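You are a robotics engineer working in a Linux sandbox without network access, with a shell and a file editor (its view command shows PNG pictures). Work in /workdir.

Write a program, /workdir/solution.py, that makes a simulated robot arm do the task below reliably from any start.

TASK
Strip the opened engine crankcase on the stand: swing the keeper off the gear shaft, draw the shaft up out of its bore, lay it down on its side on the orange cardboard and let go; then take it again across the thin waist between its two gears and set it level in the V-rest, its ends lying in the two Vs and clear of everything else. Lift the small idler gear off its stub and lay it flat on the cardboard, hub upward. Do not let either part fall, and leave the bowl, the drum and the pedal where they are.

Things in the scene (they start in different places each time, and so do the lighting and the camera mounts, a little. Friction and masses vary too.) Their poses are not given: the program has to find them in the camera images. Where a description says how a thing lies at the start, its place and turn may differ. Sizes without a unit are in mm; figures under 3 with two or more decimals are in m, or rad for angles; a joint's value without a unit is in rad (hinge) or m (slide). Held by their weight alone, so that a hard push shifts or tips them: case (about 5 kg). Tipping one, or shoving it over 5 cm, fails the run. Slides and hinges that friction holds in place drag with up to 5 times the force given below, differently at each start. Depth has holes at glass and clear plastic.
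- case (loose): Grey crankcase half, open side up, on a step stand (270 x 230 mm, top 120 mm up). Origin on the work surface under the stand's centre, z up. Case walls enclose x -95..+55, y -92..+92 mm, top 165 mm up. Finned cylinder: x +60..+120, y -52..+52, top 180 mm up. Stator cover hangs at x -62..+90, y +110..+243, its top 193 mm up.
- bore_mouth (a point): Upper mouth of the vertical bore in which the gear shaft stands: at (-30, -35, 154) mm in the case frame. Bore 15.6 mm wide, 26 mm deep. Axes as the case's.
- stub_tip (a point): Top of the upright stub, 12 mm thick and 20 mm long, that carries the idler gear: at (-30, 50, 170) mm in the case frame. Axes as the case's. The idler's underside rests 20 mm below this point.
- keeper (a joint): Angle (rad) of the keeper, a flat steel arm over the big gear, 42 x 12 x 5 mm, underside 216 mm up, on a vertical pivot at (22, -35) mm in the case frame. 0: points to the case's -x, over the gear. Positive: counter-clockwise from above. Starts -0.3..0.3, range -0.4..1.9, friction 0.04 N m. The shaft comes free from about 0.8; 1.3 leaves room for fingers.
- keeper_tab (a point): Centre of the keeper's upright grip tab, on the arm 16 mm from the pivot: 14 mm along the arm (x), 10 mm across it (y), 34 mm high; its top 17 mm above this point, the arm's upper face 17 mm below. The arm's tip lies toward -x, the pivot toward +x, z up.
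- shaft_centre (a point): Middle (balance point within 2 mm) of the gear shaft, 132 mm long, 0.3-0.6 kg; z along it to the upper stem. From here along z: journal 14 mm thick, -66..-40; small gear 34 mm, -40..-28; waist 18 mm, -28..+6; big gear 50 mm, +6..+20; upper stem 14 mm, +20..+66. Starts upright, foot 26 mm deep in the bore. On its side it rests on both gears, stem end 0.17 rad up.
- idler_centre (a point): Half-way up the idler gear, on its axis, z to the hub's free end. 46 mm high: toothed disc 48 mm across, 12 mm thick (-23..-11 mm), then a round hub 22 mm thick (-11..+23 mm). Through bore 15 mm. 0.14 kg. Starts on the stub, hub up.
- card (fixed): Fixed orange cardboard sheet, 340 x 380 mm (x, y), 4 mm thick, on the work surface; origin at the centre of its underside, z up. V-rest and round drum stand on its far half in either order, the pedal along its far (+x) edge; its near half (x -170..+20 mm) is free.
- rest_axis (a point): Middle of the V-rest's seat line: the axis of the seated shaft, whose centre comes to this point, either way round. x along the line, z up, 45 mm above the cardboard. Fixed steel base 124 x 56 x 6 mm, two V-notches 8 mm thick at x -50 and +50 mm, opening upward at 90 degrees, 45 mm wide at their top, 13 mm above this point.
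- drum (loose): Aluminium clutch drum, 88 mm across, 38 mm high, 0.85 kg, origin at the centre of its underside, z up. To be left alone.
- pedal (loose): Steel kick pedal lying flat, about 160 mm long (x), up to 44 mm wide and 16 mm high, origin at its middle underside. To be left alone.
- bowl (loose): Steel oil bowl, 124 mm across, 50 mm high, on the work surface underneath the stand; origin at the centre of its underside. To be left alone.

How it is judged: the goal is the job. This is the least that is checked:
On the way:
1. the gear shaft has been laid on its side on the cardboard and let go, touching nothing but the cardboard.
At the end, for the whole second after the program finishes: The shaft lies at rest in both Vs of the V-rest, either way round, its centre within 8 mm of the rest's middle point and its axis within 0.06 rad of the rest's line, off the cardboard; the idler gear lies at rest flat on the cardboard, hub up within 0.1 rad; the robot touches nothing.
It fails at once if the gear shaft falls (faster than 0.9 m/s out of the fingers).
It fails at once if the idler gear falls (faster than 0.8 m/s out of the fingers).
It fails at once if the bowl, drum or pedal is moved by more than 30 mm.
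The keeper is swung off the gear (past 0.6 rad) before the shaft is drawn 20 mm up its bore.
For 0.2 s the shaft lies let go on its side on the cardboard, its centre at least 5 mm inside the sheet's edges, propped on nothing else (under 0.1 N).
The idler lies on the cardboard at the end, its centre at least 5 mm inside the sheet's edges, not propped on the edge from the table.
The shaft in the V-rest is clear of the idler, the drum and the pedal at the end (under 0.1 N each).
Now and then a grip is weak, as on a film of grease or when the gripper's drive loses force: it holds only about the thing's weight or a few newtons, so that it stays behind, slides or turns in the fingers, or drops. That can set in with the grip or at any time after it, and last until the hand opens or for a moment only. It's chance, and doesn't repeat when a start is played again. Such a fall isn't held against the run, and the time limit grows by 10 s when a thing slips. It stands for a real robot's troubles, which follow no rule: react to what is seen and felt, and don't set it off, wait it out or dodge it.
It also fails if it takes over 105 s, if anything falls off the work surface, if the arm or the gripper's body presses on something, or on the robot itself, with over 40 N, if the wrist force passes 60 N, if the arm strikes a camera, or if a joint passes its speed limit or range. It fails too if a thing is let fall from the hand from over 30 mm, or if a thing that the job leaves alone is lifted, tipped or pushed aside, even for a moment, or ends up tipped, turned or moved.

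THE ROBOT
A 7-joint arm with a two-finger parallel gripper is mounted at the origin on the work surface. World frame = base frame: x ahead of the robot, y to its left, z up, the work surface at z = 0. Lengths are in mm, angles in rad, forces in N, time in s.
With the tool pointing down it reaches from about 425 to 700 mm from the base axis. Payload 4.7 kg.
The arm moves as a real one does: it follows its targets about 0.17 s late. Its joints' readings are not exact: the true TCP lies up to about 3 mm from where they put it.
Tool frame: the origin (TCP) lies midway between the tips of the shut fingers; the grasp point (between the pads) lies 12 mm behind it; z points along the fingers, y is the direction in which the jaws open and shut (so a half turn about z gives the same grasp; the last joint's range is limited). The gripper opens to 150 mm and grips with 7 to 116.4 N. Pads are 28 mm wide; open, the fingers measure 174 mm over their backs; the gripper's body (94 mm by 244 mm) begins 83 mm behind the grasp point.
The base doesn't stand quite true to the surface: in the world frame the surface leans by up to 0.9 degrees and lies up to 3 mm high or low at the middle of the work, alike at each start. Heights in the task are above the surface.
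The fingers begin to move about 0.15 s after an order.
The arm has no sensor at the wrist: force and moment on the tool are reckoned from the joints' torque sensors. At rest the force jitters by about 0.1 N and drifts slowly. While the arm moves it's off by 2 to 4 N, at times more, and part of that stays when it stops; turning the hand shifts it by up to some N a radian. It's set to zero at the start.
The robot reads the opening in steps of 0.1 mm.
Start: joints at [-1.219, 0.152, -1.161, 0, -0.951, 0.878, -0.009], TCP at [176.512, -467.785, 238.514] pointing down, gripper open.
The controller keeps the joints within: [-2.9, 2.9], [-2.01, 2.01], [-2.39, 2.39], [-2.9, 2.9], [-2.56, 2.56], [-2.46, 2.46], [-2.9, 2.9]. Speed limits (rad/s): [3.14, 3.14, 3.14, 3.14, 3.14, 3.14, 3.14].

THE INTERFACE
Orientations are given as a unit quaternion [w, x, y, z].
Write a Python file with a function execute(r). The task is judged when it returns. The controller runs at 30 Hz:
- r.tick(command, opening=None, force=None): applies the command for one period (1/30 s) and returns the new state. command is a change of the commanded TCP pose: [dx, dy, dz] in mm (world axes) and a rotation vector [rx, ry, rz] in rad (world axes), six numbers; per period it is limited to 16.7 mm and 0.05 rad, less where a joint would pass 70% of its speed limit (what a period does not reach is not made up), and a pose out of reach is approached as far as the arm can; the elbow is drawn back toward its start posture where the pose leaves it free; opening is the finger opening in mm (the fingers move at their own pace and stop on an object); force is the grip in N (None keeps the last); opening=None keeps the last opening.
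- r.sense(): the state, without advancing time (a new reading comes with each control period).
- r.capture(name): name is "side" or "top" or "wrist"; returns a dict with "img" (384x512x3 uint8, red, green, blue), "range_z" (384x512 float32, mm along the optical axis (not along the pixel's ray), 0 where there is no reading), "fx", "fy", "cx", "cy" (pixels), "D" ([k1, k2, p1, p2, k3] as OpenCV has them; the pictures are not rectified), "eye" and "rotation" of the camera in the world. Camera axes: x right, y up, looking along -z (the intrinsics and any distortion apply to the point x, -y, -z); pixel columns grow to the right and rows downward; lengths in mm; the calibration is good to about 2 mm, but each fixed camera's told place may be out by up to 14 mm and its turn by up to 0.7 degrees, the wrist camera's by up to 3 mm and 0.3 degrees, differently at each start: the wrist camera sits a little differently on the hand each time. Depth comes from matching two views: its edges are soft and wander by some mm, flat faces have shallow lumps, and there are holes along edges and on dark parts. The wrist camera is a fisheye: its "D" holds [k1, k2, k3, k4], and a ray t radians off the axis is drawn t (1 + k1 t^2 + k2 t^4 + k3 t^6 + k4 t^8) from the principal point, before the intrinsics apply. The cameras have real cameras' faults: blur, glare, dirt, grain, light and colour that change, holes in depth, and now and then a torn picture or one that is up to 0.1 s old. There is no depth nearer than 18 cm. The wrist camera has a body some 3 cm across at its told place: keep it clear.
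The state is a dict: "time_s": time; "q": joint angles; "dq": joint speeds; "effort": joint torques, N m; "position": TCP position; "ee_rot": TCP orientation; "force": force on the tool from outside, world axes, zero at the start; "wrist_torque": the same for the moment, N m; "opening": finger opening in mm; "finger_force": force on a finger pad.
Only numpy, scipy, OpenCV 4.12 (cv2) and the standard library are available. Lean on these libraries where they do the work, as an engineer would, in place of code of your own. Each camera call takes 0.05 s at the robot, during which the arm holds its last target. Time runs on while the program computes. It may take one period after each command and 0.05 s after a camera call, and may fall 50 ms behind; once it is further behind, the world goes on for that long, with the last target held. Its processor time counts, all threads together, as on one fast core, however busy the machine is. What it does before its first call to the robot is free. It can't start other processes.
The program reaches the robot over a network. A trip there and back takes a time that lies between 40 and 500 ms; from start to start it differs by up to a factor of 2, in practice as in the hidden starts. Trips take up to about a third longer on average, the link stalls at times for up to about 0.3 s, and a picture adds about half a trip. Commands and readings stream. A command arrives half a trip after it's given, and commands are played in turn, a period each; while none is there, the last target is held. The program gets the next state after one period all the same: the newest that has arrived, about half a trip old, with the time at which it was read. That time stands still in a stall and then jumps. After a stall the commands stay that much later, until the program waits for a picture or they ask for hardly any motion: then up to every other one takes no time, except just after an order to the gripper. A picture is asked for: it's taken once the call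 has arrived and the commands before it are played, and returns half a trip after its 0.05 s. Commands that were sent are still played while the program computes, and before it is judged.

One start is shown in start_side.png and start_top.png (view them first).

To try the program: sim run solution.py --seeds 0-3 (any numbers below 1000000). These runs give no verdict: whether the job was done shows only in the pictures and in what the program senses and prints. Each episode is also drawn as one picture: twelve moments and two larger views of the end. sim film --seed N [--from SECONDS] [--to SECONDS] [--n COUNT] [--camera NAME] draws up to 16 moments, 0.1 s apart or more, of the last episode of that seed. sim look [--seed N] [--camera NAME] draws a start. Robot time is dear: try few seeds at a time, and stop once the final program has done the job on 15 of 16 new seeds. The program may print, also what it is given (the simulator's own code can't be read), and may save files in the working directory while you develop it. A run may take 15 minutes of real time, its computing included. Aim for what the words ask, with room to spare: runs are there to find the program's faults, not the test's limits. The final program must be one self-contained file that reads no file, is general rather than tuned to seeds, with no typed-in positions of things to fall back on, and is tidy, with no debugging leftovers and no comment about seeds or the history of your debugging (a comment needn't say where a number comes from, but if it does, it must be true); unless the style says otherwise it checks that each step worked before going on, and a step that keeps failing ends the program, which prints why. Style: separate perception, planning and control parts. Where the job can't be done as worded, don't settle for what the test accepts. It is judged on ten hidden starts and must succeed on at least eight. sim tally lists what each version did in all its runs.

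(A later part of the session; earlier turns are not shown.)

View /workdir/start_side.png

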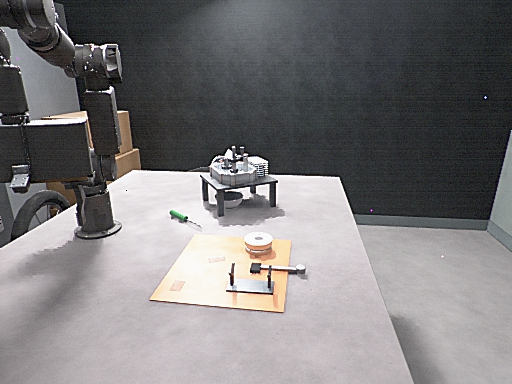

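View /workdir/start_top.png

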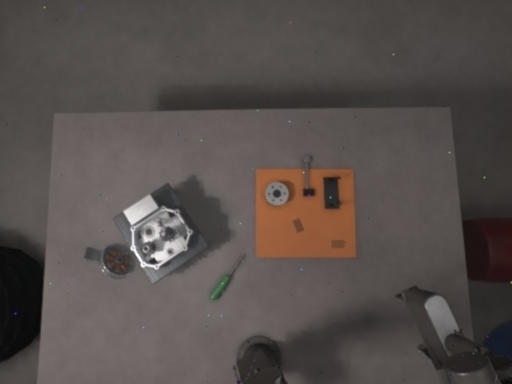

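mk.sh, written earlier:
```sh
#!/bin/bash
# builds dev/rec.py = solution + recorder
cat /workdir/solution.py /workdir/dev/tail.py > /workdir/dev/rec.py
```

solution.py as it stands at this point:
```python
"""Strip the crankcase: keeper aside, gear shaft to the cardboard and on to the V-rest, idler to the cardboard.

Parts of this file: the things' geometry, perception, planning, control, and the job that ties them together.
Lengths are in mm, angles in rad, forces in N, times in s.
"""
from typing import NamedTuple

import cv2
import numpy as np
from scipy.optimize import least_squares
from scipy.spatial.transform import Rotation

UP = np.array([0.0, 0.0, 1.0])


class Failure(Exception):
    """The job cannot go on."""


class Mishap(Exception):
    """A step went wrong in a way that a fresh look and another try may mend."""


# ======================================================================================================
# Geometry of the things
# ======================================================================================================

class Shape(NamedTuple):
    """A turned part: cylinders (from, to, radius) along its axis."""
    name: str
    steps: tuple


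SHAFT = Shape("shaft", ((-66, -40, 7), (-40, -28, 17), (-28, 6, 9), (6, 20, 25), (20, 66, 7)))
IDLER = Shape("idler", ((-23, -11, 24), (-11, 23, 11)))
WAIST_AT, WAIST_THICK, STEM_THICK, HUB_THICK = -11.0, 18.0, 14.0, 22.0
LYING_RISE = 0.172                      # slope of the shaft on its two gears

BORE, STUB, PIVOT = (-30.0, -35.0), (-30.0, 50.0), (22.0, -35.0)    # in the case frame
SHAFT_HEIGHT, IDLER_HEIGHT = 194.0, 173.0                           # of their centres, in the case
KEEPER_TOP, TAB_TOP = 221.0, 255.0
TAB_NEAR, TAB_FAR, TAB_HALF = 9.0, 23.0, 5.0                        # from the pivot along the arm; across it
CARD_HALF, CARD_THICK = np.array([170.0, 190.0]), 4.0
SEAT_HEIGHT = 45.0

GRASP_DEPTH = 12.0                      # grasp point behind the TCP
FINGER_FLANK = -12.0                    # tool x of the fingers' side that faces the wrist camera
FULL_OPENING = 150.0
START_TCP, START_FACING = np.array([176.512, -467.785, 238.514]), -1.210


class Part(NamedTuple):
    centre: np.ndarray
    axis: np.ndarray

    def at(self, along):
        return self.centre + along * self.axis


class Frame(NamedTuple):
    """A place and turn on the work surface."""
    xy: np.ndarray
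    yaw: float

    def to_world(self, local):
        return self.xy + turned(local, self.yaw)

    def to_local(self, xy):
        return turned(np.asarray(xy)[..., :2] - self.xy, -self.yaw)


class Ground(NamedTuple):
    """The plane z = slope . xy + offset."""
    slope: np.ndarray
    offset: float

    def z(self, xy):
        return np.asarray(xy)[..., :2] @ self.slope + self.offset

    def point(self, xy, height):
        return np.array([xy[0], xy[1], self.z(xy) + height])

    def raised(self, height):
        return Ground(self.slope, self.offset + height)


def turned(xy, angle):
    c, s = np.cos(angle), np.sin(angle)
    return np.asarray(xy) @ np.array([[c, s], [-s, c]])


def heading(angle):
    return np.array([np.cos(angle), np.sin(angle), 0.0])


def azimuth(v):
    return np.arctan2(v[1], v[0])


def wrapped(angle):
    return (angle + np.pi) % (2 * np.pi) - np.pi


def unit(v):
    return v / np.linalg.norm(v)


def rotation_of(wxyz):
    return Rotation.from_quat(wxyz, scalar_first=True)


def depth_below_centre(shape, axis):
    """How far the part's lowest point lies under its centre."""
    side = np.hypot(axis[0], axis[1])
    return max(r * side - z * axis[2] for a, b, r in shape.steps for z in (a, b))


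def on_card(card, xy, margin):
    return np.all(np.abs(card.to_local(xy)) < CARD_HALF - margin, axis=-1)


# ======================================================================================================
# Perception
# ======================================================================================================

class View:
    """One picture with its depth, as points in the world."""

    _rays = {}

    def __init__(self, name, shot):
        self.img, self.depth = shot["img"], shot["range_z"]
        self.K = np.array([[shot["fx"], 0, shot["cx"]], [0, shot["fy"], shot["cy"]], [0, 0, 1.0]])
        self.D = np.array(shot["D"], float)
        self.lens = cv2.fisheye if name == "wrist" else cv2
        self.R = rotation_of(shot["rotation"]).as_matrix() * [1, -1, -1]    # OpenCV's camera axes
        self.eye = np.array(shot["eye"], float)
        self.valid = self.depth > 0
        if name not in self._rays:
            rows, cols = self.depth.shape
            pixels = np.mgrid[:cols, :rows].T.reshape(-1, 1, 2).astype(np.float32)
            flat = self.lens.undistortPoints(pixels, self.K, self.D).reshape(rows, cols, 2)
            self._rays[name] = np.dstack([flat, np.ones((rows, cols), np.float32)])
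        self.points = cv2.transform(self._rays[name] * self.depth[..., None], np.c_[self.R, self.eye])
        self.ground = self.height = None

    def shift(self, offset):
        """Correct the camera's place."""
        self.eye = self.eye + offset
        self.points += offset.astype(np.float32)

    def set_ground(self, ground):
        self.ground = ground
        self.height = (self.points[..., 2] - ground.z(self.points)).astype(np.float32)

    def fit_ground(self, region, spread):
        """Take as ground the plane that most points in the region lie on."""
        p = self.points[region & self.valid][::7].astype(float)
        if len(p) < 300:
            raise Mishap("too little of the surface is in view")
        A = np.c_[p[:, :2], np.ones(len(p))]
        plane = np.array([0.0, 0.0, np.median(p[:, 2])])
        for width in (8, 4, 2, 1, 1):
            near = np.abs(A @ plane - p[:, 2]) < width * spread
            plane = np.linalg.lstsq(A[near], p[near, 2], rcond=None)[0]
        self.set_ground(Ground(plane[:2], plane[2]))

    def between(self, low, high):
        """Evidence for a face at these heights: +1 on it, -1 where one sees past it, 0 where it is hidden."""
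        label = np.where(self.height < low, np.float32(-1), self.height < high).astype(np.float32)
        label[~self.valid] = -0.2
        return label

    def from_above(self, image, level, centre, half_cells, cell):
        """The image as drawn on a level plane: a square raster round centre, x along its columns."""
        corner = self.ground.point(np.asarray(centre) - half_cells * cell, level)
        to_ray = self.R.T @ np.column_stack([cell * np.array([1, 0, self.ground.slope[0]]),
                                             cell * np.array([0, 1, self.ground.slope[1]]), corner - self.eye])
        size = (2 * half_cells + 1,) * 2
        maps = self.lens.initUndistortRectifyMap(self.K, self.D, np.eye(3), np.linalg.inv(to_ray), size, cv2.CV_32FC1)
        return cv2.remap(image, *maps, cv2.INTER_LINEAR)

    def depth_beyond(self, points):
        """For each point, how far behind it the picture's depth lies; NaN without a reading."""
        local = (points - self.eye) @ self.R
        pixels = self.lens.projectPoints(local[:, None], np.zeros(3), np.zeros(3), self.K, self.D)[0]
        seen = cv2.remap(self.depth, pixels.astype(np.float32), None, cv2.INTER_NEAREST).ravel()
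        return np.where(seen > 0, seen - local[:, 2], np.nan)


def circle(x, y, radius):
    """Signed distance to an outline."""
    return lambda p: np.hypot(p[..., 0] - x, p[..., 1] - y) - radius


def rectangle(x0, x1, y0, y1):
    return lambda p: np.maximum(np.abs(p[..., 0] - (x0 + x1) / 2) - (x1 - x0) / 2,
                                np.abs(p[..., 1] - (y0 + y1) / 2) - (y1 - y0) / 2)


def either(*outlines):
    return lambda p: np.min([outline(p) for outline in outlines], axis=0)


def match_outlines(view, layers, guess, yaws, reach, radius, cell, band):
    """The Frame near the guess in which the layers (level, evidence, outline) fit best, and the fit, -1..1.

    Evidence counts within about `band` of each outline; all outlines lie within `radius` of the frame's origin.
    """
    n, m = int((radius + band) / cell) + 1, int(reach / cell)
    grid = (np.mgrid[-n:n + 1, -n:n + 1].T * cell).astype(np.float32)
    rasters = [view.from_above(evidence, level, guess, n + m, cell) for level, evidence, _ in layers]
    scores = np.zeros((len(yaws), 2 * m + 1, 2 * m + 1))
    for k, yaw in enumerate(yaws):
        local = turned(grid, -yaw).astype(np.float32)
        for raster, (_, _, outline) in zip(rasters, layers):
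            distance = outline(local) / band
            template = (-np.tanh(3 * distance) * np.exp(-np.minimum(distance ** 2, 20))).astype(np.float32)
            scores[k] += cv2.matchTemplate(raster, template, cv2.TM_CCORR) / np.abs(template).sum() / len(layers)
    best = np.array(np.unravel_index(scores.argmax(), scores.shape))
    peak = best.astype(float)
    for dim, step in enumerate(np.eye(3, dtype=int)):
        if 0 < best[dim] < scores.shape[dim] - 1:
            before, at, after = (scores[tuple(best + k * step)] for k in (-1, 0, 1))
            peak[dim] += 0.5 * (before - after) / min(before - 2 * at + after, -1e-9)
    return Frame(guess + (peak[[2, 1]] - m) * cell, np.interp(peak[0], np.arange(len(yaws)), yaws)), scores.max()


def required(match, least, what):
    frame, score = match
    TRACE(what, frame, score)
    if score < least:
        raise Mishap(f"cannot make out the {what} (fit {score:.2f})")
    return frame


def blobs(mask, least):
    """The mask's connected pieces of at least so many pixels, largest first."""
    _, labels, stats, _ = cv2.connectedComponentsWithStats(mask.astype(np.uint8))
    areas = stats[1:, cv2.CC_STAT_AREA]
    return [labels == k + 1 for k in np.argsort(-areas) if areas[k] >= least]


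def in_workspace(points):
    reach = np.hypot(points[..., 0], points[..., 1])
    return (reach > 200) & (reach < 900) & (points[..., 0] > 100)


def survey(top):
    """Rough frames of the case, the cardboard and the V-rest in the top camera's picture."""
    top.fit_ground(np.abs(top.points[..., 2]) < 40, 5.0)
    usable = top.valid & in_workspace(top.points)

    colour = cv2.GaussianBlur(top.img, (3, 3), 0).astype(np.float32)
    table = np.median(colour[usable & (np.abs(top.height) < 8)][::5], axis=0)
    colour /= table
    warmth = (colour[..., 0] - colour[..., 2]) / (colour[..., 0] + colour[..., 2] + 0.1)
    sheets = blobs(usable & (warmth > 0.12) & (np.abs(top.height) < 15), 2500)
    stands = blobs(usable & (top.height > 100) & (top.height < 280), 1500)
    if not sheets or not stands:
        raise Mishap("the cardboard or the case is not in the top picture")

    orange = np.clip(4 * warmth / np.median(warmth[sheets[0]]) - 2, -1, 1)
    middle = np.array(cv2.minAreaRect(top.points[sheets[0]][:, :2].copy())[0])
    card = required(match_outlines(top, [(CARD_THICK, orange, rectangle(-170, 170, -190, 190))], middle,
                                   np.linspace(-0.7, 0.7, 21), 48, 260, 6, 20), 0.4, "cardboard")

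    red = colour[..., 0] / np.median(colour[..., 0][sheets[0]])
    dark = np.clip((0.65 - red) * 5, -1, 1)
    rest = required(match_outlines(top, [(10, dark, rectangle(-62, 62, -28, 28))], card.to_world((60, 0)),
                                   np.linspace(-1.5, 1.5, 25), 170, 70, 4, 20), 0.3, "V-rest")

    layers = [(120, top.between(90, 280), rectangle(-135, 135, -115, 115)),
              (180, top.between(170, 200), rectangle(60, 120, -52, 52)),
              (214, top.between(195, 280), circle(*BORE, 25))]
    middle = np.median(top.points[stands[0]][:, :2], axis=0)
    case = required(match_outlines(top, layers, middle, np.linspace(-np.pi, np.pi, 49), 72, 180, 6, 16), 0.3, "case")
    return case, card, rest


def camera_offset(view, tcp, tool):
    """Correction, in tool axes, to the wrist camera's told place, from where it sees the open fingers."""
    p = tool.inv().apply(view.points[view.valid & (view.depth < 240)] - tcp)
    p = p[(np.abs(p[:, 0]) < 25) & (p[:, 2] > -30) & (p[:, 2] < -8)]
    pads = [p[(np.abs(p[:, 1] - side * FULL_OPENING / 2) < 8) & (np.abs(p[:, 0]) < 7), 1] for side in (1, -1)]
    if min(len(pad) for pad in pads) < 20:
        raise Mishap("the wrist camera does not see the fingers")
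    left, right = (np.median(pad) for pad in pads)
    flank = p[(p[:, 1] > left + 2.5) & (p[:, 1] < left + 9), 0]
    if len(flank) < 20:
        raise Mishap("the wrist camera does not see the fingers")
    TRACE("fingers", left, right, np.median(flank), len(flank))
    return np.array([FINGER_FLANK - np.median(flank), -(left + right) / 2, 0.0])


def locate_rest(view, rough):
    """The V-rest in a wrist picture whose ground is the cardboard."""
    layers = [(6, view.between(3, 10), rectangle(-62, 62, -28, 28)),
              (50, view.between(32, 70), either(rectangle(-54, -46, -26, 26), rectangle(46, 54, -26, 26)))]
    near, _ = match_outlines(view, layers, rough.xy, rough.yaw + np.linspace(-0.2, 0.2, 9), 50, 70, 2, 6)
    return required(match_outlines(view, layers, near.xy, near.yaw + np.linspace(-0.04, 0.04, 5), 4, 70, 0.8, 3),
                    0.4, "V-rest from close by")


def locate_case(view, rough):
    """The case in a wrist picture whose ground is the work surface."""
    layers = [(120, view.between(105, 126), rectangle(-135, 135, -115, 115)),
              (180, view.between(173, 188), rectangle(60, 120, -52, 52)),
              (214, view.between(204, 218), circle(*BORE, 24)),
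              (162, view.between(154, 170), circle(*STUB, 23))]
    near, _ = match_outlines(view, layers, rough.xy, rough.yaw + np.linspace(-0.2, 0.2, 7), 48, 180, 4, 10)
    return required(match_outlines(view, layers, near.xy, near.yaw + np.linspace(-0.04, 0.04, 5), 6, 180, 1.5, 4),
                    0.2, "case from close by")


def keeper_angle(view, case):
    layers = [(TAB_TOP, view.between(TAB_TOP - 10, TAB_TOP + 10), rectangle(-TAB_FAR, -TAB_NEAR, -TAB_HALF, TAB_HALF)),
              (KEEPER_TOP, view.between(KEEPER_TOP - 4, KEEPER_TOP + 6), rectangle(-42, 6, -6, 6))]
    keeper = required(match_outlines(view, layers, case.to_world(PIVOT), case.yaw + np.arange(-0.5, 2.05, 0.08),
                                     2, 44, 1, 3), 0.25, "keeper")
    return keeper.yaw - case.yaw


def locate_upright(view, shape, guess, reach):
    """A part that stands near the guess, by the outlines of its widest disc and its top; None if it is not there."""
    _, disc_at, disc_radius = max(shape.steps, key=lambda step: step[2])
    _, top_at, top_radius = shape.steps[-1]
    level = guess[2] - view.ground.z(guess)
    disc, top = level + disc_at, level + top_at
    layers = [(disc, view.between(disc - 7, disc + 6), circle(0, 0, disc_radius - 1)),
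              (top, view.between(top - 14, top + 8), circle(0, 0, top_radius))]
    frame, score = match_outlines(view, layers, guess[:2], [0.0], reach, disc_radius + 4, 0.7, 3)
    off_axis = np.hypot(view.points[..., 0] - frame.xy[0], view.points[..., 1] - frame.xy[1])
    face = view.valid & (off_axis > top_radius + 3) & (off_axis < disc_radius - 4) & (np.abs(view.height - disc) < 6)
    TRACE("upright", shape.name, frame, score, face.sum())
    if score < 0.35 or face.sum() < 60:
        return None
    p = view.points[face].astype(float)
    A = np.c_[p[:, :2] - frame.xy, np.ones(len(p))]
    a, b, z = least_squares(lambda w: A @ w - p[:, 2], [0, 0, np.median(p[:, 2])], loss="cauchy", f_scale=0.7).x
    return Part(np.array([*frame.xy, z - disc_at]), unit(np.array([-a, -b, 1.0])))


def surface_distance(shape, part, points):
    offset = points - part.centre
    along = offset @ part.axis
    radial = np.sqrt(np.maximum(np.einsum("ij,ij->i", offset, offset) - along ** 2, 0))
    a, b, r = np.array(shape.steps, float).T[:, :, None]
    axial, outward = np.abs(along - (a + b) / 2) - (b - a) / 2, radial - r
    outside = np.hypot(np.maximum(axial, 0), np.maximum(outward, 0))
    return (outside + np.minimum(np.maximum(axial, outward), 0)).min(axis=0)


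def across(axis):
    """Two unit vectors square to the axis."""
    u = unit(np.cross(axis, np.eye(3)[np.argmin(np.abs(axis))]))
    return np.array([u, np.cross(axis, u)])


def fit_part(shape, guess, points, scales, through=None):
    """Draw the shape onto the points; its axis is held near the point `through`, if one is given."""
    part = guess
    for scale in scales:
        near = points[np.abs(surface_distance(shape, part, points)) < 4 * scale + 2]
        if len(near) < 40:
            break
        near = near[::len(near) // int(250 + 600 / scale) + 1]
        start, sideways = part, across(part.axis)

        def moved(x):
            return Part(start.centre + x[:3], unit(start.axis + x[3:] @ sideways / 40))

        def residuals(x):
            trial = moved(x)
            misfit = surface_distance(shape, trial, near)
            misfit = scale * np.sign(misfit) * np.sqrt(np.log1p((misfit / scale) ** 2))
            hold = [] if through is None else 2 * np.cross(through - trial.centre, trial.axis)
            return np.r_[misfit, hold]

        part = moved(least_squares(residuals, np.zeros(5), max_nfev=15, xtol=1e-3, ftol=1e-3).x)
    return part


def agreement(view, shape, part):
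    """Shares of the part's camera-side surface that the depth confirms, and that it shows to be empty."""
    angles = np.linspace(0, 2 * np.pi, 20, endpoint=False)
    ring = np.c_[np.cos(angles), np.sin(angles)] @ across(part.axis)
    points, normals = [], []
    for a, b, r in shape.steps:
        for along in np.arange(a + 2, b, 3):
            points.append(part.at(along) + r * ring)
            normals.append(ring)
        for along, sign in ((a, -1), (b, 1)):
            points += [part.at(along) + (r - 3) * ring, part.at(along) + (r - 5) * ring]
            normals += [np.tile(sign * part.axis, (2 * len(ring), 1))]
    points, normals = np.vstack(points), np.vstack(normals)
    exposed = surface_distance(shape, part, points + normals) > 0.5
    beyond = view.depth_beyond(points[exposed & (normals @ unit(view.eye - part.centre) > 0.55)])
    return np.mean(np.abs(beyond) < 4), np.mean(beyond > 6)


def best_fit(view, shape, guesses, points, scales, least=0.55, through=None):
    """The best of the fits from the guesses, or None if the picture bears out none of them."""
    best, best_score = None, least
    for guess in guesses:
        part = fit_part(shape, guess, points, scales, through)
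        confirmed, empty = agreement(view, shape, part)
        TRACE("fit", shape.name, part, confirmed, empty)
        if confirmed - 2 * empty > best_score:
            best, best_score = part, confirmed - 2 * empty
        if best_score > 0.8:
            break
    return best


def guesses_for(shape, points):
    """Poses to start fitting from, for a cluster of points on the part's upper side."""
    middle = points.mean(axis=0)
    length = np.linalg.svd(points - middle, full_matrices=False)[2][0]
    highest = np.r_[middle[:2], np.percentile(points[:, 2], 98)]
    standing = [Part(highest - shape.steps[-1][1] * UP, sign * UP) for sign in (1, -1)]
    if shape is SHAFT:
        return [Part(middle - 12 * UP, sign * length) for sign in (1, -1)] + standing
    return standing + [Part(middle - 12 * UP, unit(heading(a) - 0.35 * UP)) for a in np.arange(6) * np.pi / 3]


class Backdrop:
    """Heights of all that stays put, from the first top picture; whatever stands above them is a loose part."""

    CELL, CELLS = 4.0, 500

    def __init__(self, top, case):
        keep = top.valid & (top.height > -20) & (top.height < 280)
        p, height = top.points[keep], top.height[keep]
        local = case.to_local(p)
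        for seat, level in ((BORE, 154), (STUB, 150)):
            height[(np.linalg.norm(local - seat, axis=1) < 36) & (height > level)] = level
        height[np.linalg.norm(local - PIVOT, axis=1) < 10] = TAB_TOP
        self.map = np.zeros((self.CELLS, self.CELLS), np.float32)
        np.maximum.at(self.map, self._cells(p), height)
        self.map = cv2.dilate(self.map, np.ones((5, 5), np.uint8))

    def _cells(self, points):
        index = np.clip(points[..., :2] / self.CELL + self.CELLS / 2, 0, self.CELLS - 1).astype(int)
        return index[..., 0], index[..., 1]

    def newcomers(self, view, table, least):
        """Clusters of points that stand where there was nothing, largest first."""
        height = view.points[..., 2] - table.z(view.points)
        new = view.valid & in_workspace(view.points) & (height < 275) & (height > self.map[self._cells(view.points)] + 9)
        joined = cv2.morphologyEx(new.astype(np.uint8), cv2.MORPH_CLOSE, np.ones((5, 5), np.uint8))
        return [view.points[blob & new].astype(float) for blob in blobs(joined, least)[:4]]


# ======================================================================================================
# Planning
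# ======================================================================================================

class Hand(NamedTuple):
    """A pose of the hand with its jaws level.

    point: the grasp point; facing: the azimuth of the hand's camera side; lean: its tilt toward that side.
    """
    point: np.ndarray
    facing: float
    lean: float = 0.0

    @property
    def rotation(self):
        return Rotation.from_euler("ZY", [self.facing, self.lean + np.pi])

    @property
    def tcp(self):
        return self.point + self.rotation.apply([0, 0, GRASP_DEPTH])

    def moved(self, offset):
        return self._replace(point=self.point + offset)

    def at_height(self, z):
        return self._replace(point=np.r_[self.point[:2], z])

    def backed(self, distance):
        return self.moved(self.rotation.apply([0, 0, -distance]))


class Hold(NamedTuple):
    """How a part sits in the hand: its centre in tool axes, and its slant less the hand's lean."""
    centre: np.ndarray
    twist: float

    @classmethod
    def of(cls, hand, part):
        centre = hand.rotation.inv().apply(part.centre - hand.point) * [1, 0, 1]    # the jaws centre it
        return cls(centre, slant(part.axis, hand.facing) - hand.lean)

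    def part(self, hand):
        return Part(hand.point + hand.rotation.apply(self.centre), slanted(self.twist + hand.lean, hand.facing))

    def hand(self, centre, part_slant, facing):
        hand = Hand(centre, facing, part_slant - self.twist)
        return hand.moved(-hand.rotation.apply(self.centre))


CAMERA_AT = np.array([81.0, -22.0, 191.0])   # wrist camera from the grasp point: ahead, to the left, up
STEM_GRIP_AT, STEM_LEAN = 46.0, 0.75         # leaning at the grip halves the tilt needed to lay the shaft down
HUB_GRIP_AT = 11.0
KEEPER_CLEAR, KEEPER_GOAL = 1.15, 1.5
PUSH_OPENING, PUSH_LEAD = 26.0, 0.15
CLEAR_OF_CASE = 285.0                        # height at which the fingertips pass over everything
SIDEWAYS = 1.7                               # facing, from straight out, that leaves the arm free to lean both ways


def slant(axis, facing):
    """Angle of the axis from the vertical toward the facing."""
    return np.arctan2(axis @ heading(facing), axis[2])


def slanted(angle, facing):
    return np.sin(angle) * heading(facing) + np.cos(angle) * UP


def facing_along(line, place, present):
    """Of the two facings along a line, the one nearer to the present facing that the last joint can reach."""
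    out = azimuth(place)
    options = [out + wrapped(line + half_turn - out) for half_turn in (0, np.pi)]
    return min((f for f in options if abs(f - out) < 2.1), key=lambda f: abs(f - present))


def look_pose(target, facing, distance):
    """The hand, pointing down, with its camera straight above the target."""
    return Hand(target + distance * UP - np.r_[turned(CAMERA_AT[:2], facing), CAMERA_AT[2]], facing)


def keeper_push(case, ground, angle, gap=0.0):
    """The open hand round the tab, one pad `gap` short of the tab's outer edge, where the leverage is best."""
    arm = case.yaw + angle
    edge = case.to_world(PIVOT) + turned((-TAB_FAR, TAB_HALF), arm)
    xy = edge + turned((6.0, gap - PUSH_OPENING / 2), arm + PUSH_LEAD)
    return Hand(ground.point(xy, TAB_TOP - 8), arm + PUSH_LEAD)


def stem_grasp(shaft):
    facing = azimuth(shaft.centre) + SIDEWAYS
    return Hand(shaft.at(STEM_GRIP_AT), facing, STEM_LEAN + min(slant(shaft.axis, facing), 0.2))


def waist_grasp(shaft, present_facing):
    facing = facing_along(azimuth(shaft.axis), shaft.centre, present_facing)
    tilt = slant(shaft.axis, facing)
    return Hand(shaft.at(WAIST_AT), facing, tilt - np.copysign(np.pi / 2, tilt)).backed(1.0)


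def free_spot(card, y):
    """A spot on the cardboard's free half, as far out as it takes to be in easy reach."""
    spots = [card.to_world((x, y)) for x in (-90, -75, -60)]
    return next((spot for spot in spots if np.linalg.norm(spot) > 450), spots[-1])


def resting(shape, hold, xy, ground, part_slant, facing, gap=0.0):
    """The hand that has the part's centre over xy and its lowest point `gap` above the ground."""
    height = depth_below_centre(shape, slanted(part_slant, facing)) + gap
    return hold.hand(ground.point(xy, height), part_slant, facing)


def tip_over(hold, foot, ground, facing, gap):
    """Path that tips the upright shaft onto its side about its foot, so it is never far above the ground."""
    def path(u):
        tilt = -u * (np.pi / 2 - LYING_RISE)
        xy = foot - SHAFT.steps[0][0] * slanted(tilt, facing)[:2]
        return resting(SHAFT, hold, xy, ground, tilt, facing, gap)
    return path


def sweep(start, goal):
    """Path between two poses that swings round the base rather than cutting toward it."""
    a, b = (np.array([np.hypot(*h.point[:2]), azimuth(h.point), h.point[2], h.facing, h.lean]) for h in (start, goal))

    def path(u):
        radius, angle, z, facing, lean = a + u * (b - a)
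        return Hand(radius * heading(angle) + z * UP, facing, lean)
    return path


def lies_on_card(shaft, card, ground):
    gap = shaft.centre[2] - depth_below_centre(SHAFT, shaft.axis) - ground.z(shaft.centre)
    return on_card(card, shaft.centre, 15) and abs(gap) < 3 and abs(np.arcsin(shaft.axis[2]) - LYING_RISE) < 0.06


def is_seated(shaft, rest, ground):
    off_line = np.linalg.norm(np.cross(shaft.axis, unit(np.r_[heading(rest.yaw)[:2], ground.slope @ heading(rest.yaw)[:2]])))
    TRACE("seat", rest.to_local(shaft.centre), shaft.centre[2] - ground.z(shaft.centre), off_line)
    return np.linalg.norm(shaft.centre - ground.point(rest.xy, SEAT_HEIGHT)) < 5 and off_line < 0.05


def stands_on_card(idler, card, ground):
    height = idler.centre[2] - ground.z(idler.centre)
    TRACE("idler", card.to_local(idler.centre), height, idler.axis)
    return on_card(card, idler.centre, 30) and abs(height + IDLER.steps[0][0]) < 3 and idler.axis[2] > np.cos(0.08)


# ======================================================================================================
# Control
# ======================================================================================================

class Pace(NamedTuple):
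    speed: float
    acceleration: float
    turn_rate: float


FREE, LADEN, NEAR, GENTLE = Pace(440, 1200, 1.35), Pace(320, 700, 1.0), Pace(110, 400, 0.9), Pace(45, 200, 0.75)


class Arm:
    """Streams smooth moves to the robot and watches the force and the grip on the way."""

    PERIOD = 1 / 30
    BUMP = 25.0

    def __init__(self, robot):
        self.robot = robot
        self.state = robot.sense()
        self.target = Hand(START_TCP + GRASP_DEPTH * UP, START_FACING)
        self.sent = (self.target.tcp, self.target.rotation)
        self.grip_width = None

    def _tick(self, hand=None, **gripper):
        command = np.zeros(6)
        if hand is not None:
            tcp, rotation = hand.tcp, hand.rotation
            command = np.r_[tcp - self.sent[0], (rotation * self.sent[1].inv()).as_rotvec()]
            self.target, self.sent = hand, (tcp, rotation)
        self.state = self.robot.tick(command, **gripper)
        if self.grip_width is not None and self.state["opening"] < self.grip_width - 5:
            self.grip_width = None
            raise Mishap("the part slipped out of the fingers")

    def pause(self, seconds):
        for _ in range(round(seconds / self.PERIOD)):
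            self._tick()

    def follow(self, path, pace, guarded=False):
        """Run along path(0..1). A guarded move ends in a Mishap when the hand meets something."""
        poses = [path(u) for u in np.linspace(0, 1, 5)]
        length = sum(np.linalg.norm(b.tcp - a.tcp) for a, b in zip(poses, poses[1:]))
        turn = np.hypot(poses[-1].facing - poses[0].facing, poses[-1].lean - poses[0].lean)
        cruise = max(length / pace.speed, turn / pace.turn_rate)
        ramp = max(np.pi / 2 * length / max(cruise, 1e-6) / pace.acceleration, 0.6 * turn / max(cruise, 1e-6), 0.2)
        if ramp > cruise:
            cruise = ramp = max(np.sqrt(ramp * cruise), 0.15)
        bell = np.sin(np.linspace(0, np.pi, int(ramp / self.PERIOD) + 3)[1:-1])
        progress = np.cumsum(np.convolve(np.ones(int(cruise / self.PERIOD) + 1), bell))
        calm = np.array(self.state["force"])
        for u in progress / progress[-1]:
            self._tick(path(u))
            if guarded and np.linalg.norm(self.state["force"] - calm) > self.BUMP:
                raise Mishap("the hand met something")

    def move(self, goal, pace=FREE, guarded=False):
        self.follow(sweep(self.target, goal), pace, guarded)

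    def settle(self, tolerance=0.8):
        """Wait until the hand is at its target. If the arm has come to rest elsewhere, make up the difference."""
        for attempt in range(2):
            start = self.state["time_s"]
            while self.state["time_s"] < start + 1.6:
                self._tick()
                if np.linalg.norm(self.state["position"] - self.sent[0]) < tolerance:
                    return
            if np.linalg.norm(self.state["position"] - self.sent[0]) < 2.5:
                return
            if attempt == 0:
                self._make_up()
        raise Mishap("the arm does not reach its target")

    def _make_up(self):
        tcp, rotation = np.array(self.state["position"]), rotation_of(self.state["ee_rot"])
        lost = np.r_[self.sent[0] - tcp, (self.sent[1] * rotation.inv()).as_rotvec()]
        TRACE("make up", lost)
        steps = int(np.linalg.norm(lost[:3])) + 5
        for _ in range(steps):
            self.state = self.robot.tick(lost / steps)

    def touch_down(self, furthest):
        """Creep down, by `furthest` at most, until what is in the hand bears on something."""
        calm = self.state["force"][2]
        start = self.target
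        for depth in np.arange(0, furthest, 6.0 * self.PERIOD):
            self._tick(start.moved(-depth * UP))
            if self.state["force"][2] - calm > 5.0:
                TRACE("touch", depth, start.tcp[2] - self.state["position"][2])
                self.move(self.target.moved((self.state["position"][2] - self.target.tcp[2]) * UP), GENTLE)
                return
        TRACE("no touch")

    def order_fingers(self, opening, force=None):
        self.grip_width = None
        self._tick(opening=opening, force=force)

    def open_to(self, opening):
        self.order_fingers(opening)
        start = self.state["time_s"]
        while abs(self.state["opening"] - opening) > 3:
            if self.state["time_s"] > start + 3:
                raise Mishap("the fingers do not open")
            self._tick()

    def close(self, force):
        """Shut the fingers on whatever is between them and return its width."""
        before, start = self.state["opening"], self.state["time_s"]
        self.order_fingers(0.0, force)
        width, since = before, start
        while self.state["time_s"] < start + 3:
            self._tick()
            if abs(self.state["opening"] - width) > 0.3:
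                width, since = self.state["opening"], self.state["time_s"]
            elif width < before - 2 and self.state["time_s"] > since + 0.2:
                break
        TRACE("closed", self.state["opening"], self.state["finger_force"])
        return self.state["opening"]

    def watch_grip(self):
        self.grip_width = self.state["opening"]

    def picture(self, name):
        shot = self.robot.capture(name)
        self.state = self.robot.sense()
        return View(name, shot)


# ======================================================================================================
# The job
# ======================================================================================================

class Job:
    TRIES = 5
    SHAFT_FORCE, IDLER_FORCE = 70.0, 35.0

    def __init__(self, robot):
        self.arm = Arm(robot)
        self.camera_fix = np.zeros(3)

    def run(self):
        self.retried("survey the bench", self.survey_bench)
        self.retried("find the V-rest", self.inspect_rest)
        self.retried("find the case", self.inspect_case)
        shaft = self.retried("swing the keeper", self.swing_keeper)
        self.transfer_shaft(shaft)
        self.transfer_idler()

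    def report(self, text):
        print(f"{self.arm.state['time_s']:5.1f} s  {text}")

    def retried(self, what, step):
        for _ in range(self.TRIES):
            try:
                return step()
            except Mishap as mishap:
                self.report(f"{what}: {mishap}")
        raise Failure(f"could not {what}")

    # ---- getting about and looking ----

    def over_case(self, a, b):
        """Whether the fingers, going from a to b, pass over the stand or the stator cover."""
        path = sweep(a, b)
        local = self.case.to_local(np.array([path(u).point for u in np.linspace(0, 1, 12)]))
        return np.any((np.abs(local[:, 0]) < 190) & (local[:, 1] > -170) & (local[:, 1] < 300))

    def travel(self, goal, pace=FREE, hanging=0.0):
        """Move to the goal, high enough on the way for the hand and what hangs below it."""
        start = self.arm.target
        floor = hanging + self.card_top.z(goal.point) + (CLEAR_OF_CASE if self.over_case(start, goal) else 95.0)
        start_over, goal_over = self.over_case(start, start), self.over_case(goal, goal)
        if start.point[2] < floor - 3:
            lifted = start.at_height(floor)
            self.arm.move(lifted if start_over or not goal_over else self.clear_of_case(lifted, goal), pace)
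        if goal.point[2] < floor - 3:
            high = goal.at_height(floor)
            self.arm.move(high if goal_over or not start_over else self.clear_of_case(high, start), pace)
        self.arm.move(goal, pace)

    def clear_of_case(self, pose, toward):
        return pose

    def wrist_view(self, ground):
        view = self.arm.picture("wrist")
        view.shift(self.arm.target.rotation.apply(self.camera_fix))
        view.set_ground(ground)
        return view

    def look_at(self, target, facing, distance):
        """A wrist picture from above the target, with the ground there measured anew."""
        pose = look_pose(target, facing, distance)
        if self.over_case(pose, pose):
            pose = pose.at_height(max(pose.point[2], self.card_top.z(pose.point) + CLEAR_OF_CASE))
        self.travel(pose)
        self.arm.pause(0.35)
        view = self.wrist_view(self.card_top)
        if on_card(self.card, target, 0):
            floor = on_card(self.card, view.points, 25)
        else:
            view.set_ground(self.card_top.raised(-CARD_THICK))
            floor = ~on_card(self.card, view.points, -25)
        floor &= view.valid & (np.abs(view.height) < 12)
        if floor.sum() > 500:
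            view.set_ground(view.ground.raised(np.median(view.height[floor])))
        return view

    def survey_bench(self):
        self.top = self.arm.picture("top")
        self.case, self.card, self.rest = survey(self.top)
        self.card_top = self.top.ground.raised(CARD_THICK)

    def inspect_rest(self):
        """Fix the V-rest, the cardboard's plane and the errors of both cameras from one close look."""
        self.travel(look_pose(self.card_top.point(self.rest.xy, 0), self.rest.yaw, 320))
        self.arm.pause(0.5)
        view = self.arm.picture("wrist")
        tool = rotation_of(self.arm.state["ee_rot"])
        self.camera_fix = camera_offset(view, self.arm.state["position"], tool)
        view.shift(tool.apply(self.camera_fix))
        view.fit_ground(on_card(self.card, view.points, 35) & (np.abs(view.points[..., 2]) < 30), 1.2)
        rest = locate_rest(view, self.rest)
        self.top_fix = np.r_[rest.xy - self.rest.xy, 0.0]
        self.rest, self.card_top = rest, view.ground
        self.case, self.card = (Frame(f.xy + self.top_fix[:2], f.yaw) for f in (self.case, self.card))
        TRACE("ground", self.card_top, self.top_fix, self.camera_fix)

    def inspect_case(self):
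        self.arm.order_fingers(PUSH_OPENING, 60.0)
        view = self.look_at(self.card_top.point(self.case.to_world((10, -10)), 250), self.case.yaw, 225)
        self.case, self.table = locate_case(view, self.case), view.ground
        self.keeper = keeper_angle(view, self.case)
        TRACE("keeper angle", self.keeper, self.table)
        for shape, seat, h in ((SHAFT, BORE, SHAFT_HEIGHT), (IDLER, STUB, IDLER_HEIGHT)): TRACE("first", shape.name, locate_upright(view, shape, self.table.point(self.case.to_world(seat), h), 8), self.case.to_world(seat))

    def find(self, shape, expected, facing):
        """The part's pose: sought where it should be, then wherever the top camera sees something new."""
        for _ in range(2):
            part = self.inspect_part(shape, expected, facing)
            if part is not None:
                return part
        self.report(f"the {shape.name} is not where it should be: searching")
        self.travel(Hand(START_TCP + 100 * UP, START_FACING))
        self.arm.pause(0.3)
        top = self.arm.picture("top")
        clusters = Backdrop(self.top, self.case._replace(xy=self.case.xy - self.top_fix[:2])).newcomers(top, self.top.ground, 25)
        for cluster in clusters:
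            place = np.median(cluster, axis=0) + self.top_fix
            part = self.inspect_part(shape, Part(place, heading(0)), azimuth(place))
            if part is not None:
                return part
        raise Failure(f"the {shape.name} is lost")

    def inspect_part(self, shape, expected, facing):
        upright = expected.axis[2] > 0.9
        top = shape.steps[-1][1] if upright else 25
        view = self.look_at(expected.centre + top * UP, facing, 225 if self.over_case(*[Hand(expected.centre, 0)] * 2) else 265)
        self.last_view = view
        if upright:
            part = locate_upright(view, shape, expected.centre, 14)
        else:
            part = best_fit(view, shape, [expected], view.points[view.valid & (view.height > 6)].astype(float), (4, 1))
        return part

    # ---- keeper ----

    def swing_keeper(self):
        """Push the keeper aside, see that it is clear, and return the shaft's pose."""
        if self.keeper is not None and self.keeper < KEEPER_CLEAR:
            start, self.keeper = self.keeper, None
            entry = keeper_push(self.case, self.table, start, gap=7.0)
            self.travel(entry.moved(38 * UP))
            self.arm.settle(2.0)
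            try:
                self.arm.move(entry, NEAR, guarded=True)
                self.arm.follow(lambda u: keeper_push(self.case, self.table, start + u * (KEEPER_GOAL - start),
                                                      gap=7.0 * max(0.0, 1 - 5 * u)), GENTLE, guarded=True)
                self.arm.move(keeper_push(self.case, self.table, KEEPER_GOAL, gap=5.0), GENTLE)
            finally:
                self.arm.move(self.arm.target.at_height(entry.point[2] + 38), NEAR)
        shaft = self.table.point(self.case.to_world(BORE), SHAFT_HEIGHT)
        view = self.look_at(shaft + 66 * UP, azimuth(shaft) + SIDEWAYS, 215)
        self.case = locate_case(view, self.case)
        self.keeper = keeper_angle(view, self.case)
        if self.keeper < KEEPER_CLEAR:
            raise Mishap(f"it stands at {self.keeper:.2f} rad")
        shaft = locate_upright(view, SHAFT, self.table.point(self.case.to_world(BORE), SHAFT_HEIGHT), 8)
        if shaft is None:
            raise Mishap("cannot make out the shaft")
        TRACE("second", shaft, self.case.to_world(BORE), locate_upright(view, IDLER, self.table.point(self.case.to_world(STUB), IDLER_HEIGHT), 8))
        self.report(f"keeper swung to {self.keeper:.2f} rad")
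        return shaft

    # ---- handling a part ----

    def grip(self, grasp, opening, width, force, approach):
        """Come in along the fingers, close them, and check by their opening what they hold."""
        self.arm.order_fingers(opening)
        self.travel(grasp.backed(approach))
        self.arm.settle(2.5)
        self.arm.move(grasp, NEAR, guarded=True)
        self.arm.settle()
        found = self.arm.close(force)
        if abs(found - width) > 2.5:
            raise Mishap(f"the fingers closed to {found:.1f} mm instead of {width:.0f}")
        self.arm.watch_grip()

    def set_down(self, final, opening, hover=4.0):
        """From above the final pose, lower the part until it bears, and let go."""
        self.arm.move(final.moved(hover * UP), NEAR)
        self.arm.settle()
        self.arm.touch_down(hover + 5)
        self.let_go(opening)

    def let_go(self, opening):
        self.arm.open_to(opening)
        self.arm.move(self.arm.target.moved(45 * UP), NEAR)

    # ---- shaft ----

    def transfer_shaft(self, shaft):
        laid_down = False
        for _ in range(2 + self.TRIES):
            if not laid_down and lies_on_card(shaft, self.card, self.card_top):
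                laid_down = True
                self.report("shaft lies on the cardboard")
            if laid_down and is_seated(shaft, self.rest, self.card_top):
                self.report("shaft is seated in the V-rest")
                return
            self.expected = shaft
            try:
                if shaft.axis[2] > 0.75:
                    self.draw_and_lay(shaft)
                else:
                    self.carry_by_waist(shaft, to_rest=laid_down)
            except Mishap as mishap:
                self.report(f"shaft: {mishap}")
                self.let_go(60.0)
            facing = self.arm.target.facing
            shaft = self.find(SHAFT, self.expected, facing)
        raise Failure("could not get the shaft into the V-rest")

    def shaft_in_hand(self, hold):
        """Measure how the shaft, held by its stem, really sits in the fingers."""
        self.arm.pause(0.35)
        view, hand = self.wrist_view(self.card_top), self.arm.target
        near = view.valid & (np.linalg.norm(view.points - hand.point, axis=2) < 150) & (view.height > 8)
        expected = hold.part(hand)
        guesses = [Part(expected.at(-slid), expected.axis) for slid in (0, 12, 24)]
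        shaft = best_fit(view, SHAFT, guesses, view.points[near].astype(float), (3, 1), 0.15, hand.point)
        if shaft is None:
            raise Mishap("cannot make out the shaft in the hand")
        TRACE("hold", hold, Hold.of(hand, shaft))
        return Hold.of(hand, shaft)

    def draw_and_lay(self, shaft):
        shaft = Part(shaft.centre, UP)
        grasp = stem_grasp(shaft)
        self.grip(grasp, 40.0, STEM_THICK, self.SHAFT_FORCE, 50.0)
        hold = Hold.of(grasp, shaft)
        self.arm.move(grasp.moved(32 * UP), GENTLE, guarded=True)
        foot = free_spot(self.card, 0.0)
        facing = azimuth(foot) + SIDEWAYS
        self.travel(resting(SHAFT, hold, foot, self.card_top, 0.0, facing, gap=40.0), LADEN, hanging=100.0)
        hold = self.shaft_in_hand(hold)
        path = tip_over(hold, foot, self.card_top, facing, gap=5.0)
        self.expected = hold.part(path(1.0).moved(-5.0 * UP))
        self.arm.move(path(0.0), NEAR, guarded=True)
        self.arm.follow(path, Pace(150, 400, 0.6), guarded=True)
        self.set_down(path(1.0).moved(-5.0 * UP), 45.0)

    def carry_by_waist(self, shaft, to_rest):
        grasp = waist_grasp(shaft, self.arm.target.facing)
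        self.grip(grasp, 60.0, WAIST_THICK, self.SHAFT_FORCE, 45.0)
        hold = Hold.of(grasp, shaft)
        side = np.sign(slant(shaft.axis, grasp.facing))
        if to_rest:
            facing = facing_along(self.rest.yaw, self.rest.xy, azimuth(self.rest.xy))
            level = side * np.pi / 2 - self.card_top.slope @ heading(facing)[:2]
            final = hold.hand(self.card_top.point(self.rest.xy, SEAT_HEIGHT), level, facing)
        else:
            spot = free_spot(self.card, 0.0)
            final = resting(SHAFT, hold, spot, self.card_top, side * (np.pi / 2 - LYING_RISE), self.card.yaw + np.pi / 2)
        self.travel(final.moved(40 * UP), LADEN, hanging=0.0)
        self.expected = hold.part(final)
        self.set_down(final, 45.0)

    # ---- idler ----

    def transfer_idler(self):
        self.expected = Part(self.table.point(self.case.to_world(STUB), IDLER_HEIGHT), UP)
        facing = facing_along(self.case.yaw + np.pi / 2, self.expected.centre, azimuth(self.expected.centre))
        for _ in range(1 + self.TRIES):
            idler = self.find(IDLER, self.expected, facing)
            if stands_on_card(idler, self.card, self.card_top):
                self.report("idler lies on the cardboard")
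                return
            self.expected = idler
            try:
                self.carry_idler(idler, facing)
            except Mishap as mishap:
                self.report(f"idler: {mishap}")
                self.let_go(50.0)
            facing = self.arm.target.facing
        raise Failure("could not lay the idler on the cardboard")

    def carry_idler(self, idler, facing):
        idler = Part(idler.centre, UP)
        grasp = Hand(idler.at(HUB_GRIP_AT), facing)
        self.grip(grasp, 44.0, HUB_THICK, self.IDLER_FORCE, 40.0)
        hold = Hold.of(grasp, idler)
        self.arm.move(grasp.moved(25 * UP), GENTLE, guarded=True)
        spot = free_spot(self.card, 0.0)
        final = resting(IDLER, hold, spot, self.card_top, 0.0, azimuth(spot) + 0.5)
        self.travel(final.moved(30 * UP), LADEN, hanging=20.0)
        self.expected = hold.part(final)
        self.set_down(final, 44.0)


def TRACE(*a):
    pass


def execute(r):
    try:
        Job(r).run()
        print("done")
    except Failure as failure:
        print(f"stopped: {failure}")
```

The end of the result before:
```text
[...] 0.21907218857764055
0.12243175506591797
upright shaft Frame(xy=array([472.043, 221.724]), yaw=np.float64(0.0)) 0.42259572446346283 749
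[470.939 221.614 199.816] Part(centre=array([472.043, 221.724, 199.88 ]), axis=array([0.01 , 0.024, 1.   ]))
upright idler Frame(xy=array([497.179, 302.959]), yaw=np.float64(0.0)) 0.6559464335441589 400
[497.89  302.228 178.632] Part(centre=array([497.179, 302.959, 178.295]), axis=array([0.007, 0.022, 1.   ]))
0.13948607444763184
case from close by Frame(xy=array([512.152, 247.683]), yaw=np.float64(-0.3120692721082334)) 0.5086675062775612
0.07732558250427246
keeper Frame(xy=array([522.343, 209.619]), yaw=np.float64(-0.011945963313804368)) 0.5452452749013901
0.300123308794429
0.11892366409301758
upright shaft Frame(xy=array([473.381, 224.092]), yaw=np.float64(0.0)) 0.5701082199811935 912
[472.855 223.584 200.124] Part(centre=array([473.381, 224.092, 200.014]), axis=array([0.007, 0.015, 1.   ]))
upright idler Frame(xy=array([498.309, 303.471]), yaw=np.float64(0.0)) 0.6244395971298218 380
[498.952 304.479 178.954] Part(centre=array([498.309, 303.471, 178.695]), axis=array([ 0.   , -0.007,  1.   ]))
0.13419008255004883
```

```bash
cd /workdir && cat > dev/p1.py <<'E'
import re
s=open('solution.py').read()
def between(a,b,new):
    global s
    i=s.index(a);j=s.index(b,i);s=s[:i]+new+s[j:]
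def rep(a,b):
    global s
    assert s.count(a)==1,(a,s.count(a));s=s.replace(a,b)
rep('CLEAR_OF_CASE = 285.0                        # height at which the fingertips pass over everything\n',
'''CLEAR_OF_CARD = 100.0                        # grasp point's height for passing over the things on the cardboard
CASE_BLOCKS = ((rectangle(-135, 135, -115, 115), 120), (rectangle(-95, 120, -92, 92), 196),
               (rectangle(-62, 90, 110, 243), 193), (rectangle(-55, 35, -80, -10), 260))
''')
rep('def lies_on_card(','''def safe_height(case, ground, points, opening):
    """The least z of the grasp point at which fingers and gripper body clear everything at these places."""
    local = case.to_local(points)
    heights = [np.where(outline(local) < opening / 2 + 40, top + 30, np.where(outline(local) < 150, top - 60, 0))
               for outline, top in CASE_BLOCKS]
    return ground.z(points) + np.maximum(np.max(heights, axis=0), CLEAR_OF_CARD)


def crossing(start, goal, floor):
    """Poses above the start and above the goal between which the hand stays over floor(points)."""
    path, shares = sweep(start, goal), np.linspace(0, 1, 25)
    needed = floor(np.array([path(u).point for u in shares]))
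    ends = np.maximum([start.point[2], goal.point[2]], needed[[0, -1]])
    while np.any(np.interp(shares, (0, 1), ends) < needed - 5):
        ends[ends.argmin()] += 5
    return start.at_height(ends[0]), goal.at_height(ends[1])


def lies_on_card(''')
between('    def over_case(self','    def wrist_view(','''    def floor(self, points):
        return safe_height(self.case, self.card_top, points, self.arm.state["opening"])

    def travel_over(self, goal, pace=FREE, hanging=0.0):
        """Go to the goal or straight above it, high enough all the way for the hand and what hangs from it."""
        rise, arrive = crossing(self.arm.target, goal, lambda points: self.floor(points) + hanging)
        if rise.point[2] > self.arm.target.point[2] + 6:
            self.arm.move(rise, pace)
        self.arm.move(arrive, pace)

''')
rep('''        pose = look_pose(target, facing, distance)
        if self.over_case(pose, pose):
            pose = pose.at_height(max(pose.point[2], self.card_top.z(pose.point) + CLEAR_OF_CASE))
        self.travel(pose)
''','''        pose = look_pose(target, facing, distance)
        self.travel(pose.at_height(max(pose.point[2], self.floor(pose.point))))
''')
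rep('''    def wrist_view(''','''    def travel(self, goal, pace=FREE, hanging=0.0):
        self.travel_over(goal, pace, hanging)
        self.arm.move(goal, pace)

    def wrist_view(''')
rep('''        self.follow(sweep(self.target, goal), pace, guarded)
''','''        start = self.target
        if np.linalg.norm(np.r_[goal.point - start.point, goal.facing - start.facing, goal.lean - start.lean]) > 1e-3:
            self.follow(sweep(start, goal), pace, guarded)
''')
rep('''        self.travel(look_pose(self.card_top.point(self.rest.xy, 0), self.rest.yaw, 320))
''','''        self.travel_over(look_pose(self.card_top.point(self.rest.xy, 0), self.rest.yaw, 310))
''')
between('    def find(self','    # ---- keeper','''    def find(self, shape, expected):
        """The part's pose: sought where it should be, then wherever the top camera sees something new."""
        part = self.inspect_part(shape, expected)
        if part is not None:
            return part
        self.report(f"the {shape.name} is not where it should be: searching")
        self.travel_over(PARKED)
        self.arm.pause(0.3)
        top = self.arm.picture("top")
        top.shift(self.top_fix)
        top.set_ground(self.top.ground)
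        for cluster in self.newcomers(top, shape, 20):
            place = np.median(cluster, axis=0)
            part = self.inspect_part(shape, Part(place, heading(azimuth(place))))
            if part is not None:
                return part
        raise Failure(f"the {shape.name} is lost")

    def newcomers(self, view, shape, least):
        others = [(other, part) for other, part in self.parts.items() if other is not shape]
        return Backdrop(self.top, self.case).newcomers(view, others, least)

    def inspect_part(self, shape, expected):
        """The part's pose if it shows from above the expected place, else None."""
        upright = expected.axis[2] > 0.9
        line = self.arm.target.facing if upright else azimuth(expected.axis)
        top = expected.centre + (shape.steps[-1][1] if upright else 25) * UP
        for _ in range(2):
            view = self.look_at(top, facing_along(line, top, self.arm.target.facing), 220)
            part = locate_part(view, shape, expected)
            if part is None:
                part = search_part(view, shape, self.newcomers(view, shape, 200))
                if part is not None and np.linalg.norm(part.centre - expected.centre) > 25:
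                    return self.inspect_part(shape, part)
            if part is not None:
                self.parts[shape] = part
                return part
        return None

''')
rep('''class Backdrop:''','''def locate_part(view, shape, expected):
    """The part, if it is about as expected."""
    if expected.axis[2] > 0.95:
        return locate_upright(view, shape, expected.centre, 14)
    return best_fit(view, shape, [expected], view.points[view.valid & (view.height > 4)].astype(float), (4, 1))


def search_part(view, shape, clusters):
    """The part in any pose, if one of the clusters of points is it."""
    for cluster in clusters[:2]:
        part = best_fit(view, shape, guesses_for(shape, cluster), cluster[::len(cluster) // 1200 + 1], (8, 3, 1))
        if part is not None:
            return locate_part(view, shape, part) or part
    return None


class Backdrop:''')
between('    def newcomers(self, view, table','\n\n# =====','''    def newcomers(self, view, known, least):
        """Clusters of points that stand where there was nothing and belong to no known (shape, part), largest first."""
        height = view.height + view.ground.z(view.points) - self.ground.z(view.points)
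        new = view.valid & in_workspace(view.points) & (height < 275) & (height > self.map[self._cells(view.points)] + 9)
        for shape, part in known:
            new[new] = surface_distance(shape, part, view.points[new]) > 14
        joined = cv2.morphologyEx(new.astype(np.uint8), cv2.MORPH_CLOSE, np.ones((5, 5), np.uint8))
        clusters = [view.points[blob & new].astype(float) for blob in blobs(joined, least)[:8]]
        return [cluster for cluster in clusters if np.ptp(cluster[:, :2], axis=0).max() < 190]
''')
rep('''        keep = top.valid & (top.height > -20)''','''        self.ground = top.ground
        keep = top.valid & (top.height > -20)''')
rep('''        self.rest, self.card_top = rest, view.ground
''','''        self.rest, self.card_top = rest, view.ground
        self.top.shift(self.top_fix)
''')
rep('SIDEWAYS = 1.7 ','PARKED = Hand(START_TCP + 80 * UP, START_FACING)     # out of the top camera\'s way\nSIDEWAYS = 1.7 ')
rep('''        self.report(f"keeper swung''','''        self.parts[IDLER] = Part(self.table.point(self.case.to_world(STUB), IDLER_HEIGHT), UP)
        self.report(f"keeper swung''')
rep('''        self.camera_fix = np.zeros(3)
''','''        self.camera_fix = np.zeros(3)
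        self.parts = {}
''')
rep('''            facing = self.arm.target.facing
            shaft = self.find(SHAFT, self.expected, facing)''','''            shaft = self.find(SHAFT, self.expected)''')
rep('''        self.travel(final.moved(40 * UP), LADEN, hanging=0.0)''','''        self.travel_over(final, LADEN, hanging=10.0)''')
rep('''        self.travel(final.moved(30 * UP), LADEN, hanging=20.0)''','''        self.travel_over(final, LADEN, hanging=25.0)''')
between('        self.expected = Part(self.table.point(self.case.to_world(STUB)','            if stands_on_card','''        self.expected = self.parts[IDLER]
        for _ in range(1 + self.TRIES):
            idler = self.find(IDLER, self.expected)
''')
rep('self.carry_idler(idler, facing)','self.carry_idler(idler)')
rep('''            facing = self.arm.target.facing
        raise Failure("could not lay''','''        raise Failure("could not lay''')
rep('def carry_idler(self, idler, facing):','def carry_idler(self, idler):')
rep('Hand(idler.at(HUB_GRIP_AT), facing)','Hand(idler.at(HUB_GRIP_AT), self.arm.target.facing)')
open('solution.py','w').write(s)
E
python3 dev/p1.py && dev/mk.sh && sim run dev/rec.py --seeds 0; cat dev/d/*.txt
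```

```text
seed 0: ran (79.28 s, 0.62 s of it while the program computed)
  peaks (forces smoothed over 0.04 s; joint_speed as a share of its limit): {'wrist_N': 12.6, 'joint_speed': 0.39}
  printed:
     14.7 s  keeper swung to 1.25 rad
     20.2 s  shaft: the part slipped out of the fingers
     44.0 s  shaft lies on the cardboard
     57.5 s  shaft is seated in the V-rest
     77.8 s  idler lies on the cardboard
    done
    key 4628_30
seed 0 drawn, picture: /workdir/pics/film_2_0.png
1 run
  0.20 c0 cardboard Frame(xy=([ 625.661, -262.49 ]), yaw=(0.050871560523306644)) 0.899
  0.20 c0 V-rest Frame(xy=([ 700.77 , -169.977]), yaw=(-0.31805409443042953)) 0.904
  0.20 c0 case Frame(xy=([524.011, 249.807]), yaw=(-0.3117330641745569)) 0.797
  3.08 c1 fingers 74.184 -75.406 -11.531 139
  3.08 c1 V-rest from close by Frame(xy=([ 688.272, -170.266]), yaw=(-0.3219697840550595)) 0.457
  3.08 c1 ground Ground(slope=([-0.014,  0.003]), offset=(17.603954251602083)) [-12.498  -0.289   0.   ] [-0.469  0.611  0.   ]
  6.33 c2 case from close by Frame(xy=([511.729, 246.24 ]), yaw=(-0.31977804459382586)) 0.410
  6.33 c2 keeper Frame(xy=([522.841, 208.098]), yaw=(-0.060580306083815434)) 0.579
  6.33 c2 keeper angle 0.259 Ground(slope=([-0.014,  0.003]), offset=(12.152501400306612))
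  6.33 c2 upright shaft Frame(xy=([474.468, 223.761]), yaw=(0.0)) 0.465 1022
  6.33 c2 first shaft Part(centre=([474.468, 223.761, 199.718]), axis=([0.023, 0.02 , 1.   ])) [472.248 222.445]
  6.33 c2 upright idler Frame(xy=([498.955, 302.569]), yaw=(0.0)) 0.614 462
  6.33 c2 first idler Part(centre=([498.955, 302.569, 178.188]), axis=([ 0.015, -0.002,  1.   ])) [498.968 303.136]
 14.66 c3 case from close by Frame(xy=([513.197, 243.887]), yaw=(-0.3079001686159983)) 0.464
 14.66 c3 keeper Frame(xy=([521.555, 205.866]), yaw=(0.9461969404844868)) 0.512
 14.66 c3 upright shaft Frame(xy=([474.655, 220.158]), yaw=(0.0)) 0.614 1281
 14.66 c3 upright idler Frame(xy=([498.57, 298.63]), yaw=(0.0)) 0.614 419
 14.66 c3 second Part(centre=([474.655, 220.158, 199.299]), axis=([0.008, 0.013, 1.   ])) [474.    219.625] Part(centre=([498.57, 298.63, 177.3 ]), axis=([-0.017, -0.016,  1.   ]))
>>  14.7 s  keeper swung to 1.25 rad
 18.98 c3 closed 13.596 16.136
>>  20.2 s  shaft: the part slipped out of the fingers
 23.73 c4 upright shaft Frame(xy=([474.892, 219.903]), yaw=(0.0)) 0.606 1276
 27.88 c4 closed 12.978 69.998
 34.27 c5 fit shaft Part(centre=([ 523.922, -266.941,  118.226]), axis=([0.   , 0.009, 1.   ])) 0.345 0.009
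 34.27 c5 fit shaft Part(centre=([ 523.919, -266.942,  118.225]), axis=([0.   , 0.009, 1.   ])) 0.345 0.009
 34.27 c5 fit shaft Part(centre=([ 526.132, -259.148,   84.532]), axis=([-0.037, -0.115,  0.993])) 0.085 0.455
 34.27 c5 hold Hold(centre=([-31.355,   0.   ,  33.658]), twist=(-0.75)) Hold(centre=([-29.884,  -0.   ,  31.189]), twist=(-0.741646335772737))
 40.15 c5 touch 7.800 4.840
 44.05 c6 fit shaft Part(centre=([ 502.824, -328.301,   31.436]), axis=([-0.332, -0.929,  0.165])) 0.897 0.000
>>  44.0 s  shaft lies on the cardboard
 44.05 c6 seat [-125.911 -208.597] 21.883 1.000
 48.33 c6 closed 16.995 69.999
 54.30 c6 touch 7.800 4.769
 57.53 c7 fit shaft Part(centre=([ 687.018, -170.163,   51.628]), axis=([-0.95 ,  0.31 ,  0.014])) 0.861 0.004
 57.53 c7 seat [-1.222 -0.299] 44.308 0.006
>>  57.5 s  shaft is seated in the V-rest
 61.43 c8 upright idler Frame(xy=([498.496, 303.815]), yaw=(0.0)) 0.616 769
 61.43 c8 idler [-85.708 571.692] 167.061 [0.016 0.019 1.   ]
 65.57 c8 closed 21.012 34.980
 74.57 c8 touch 7.400 4.497
 77.83 c9 upright idler Frame(xy=([ 523.4  , -266.935]), yaw=(0.0)) 0.662 680
 77.83 c9 idler [-89.858   0.414] 22.155 [0.028 0.01  1.   ]
>>  77.8 s  idler lies on the cardboard
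>> done
```

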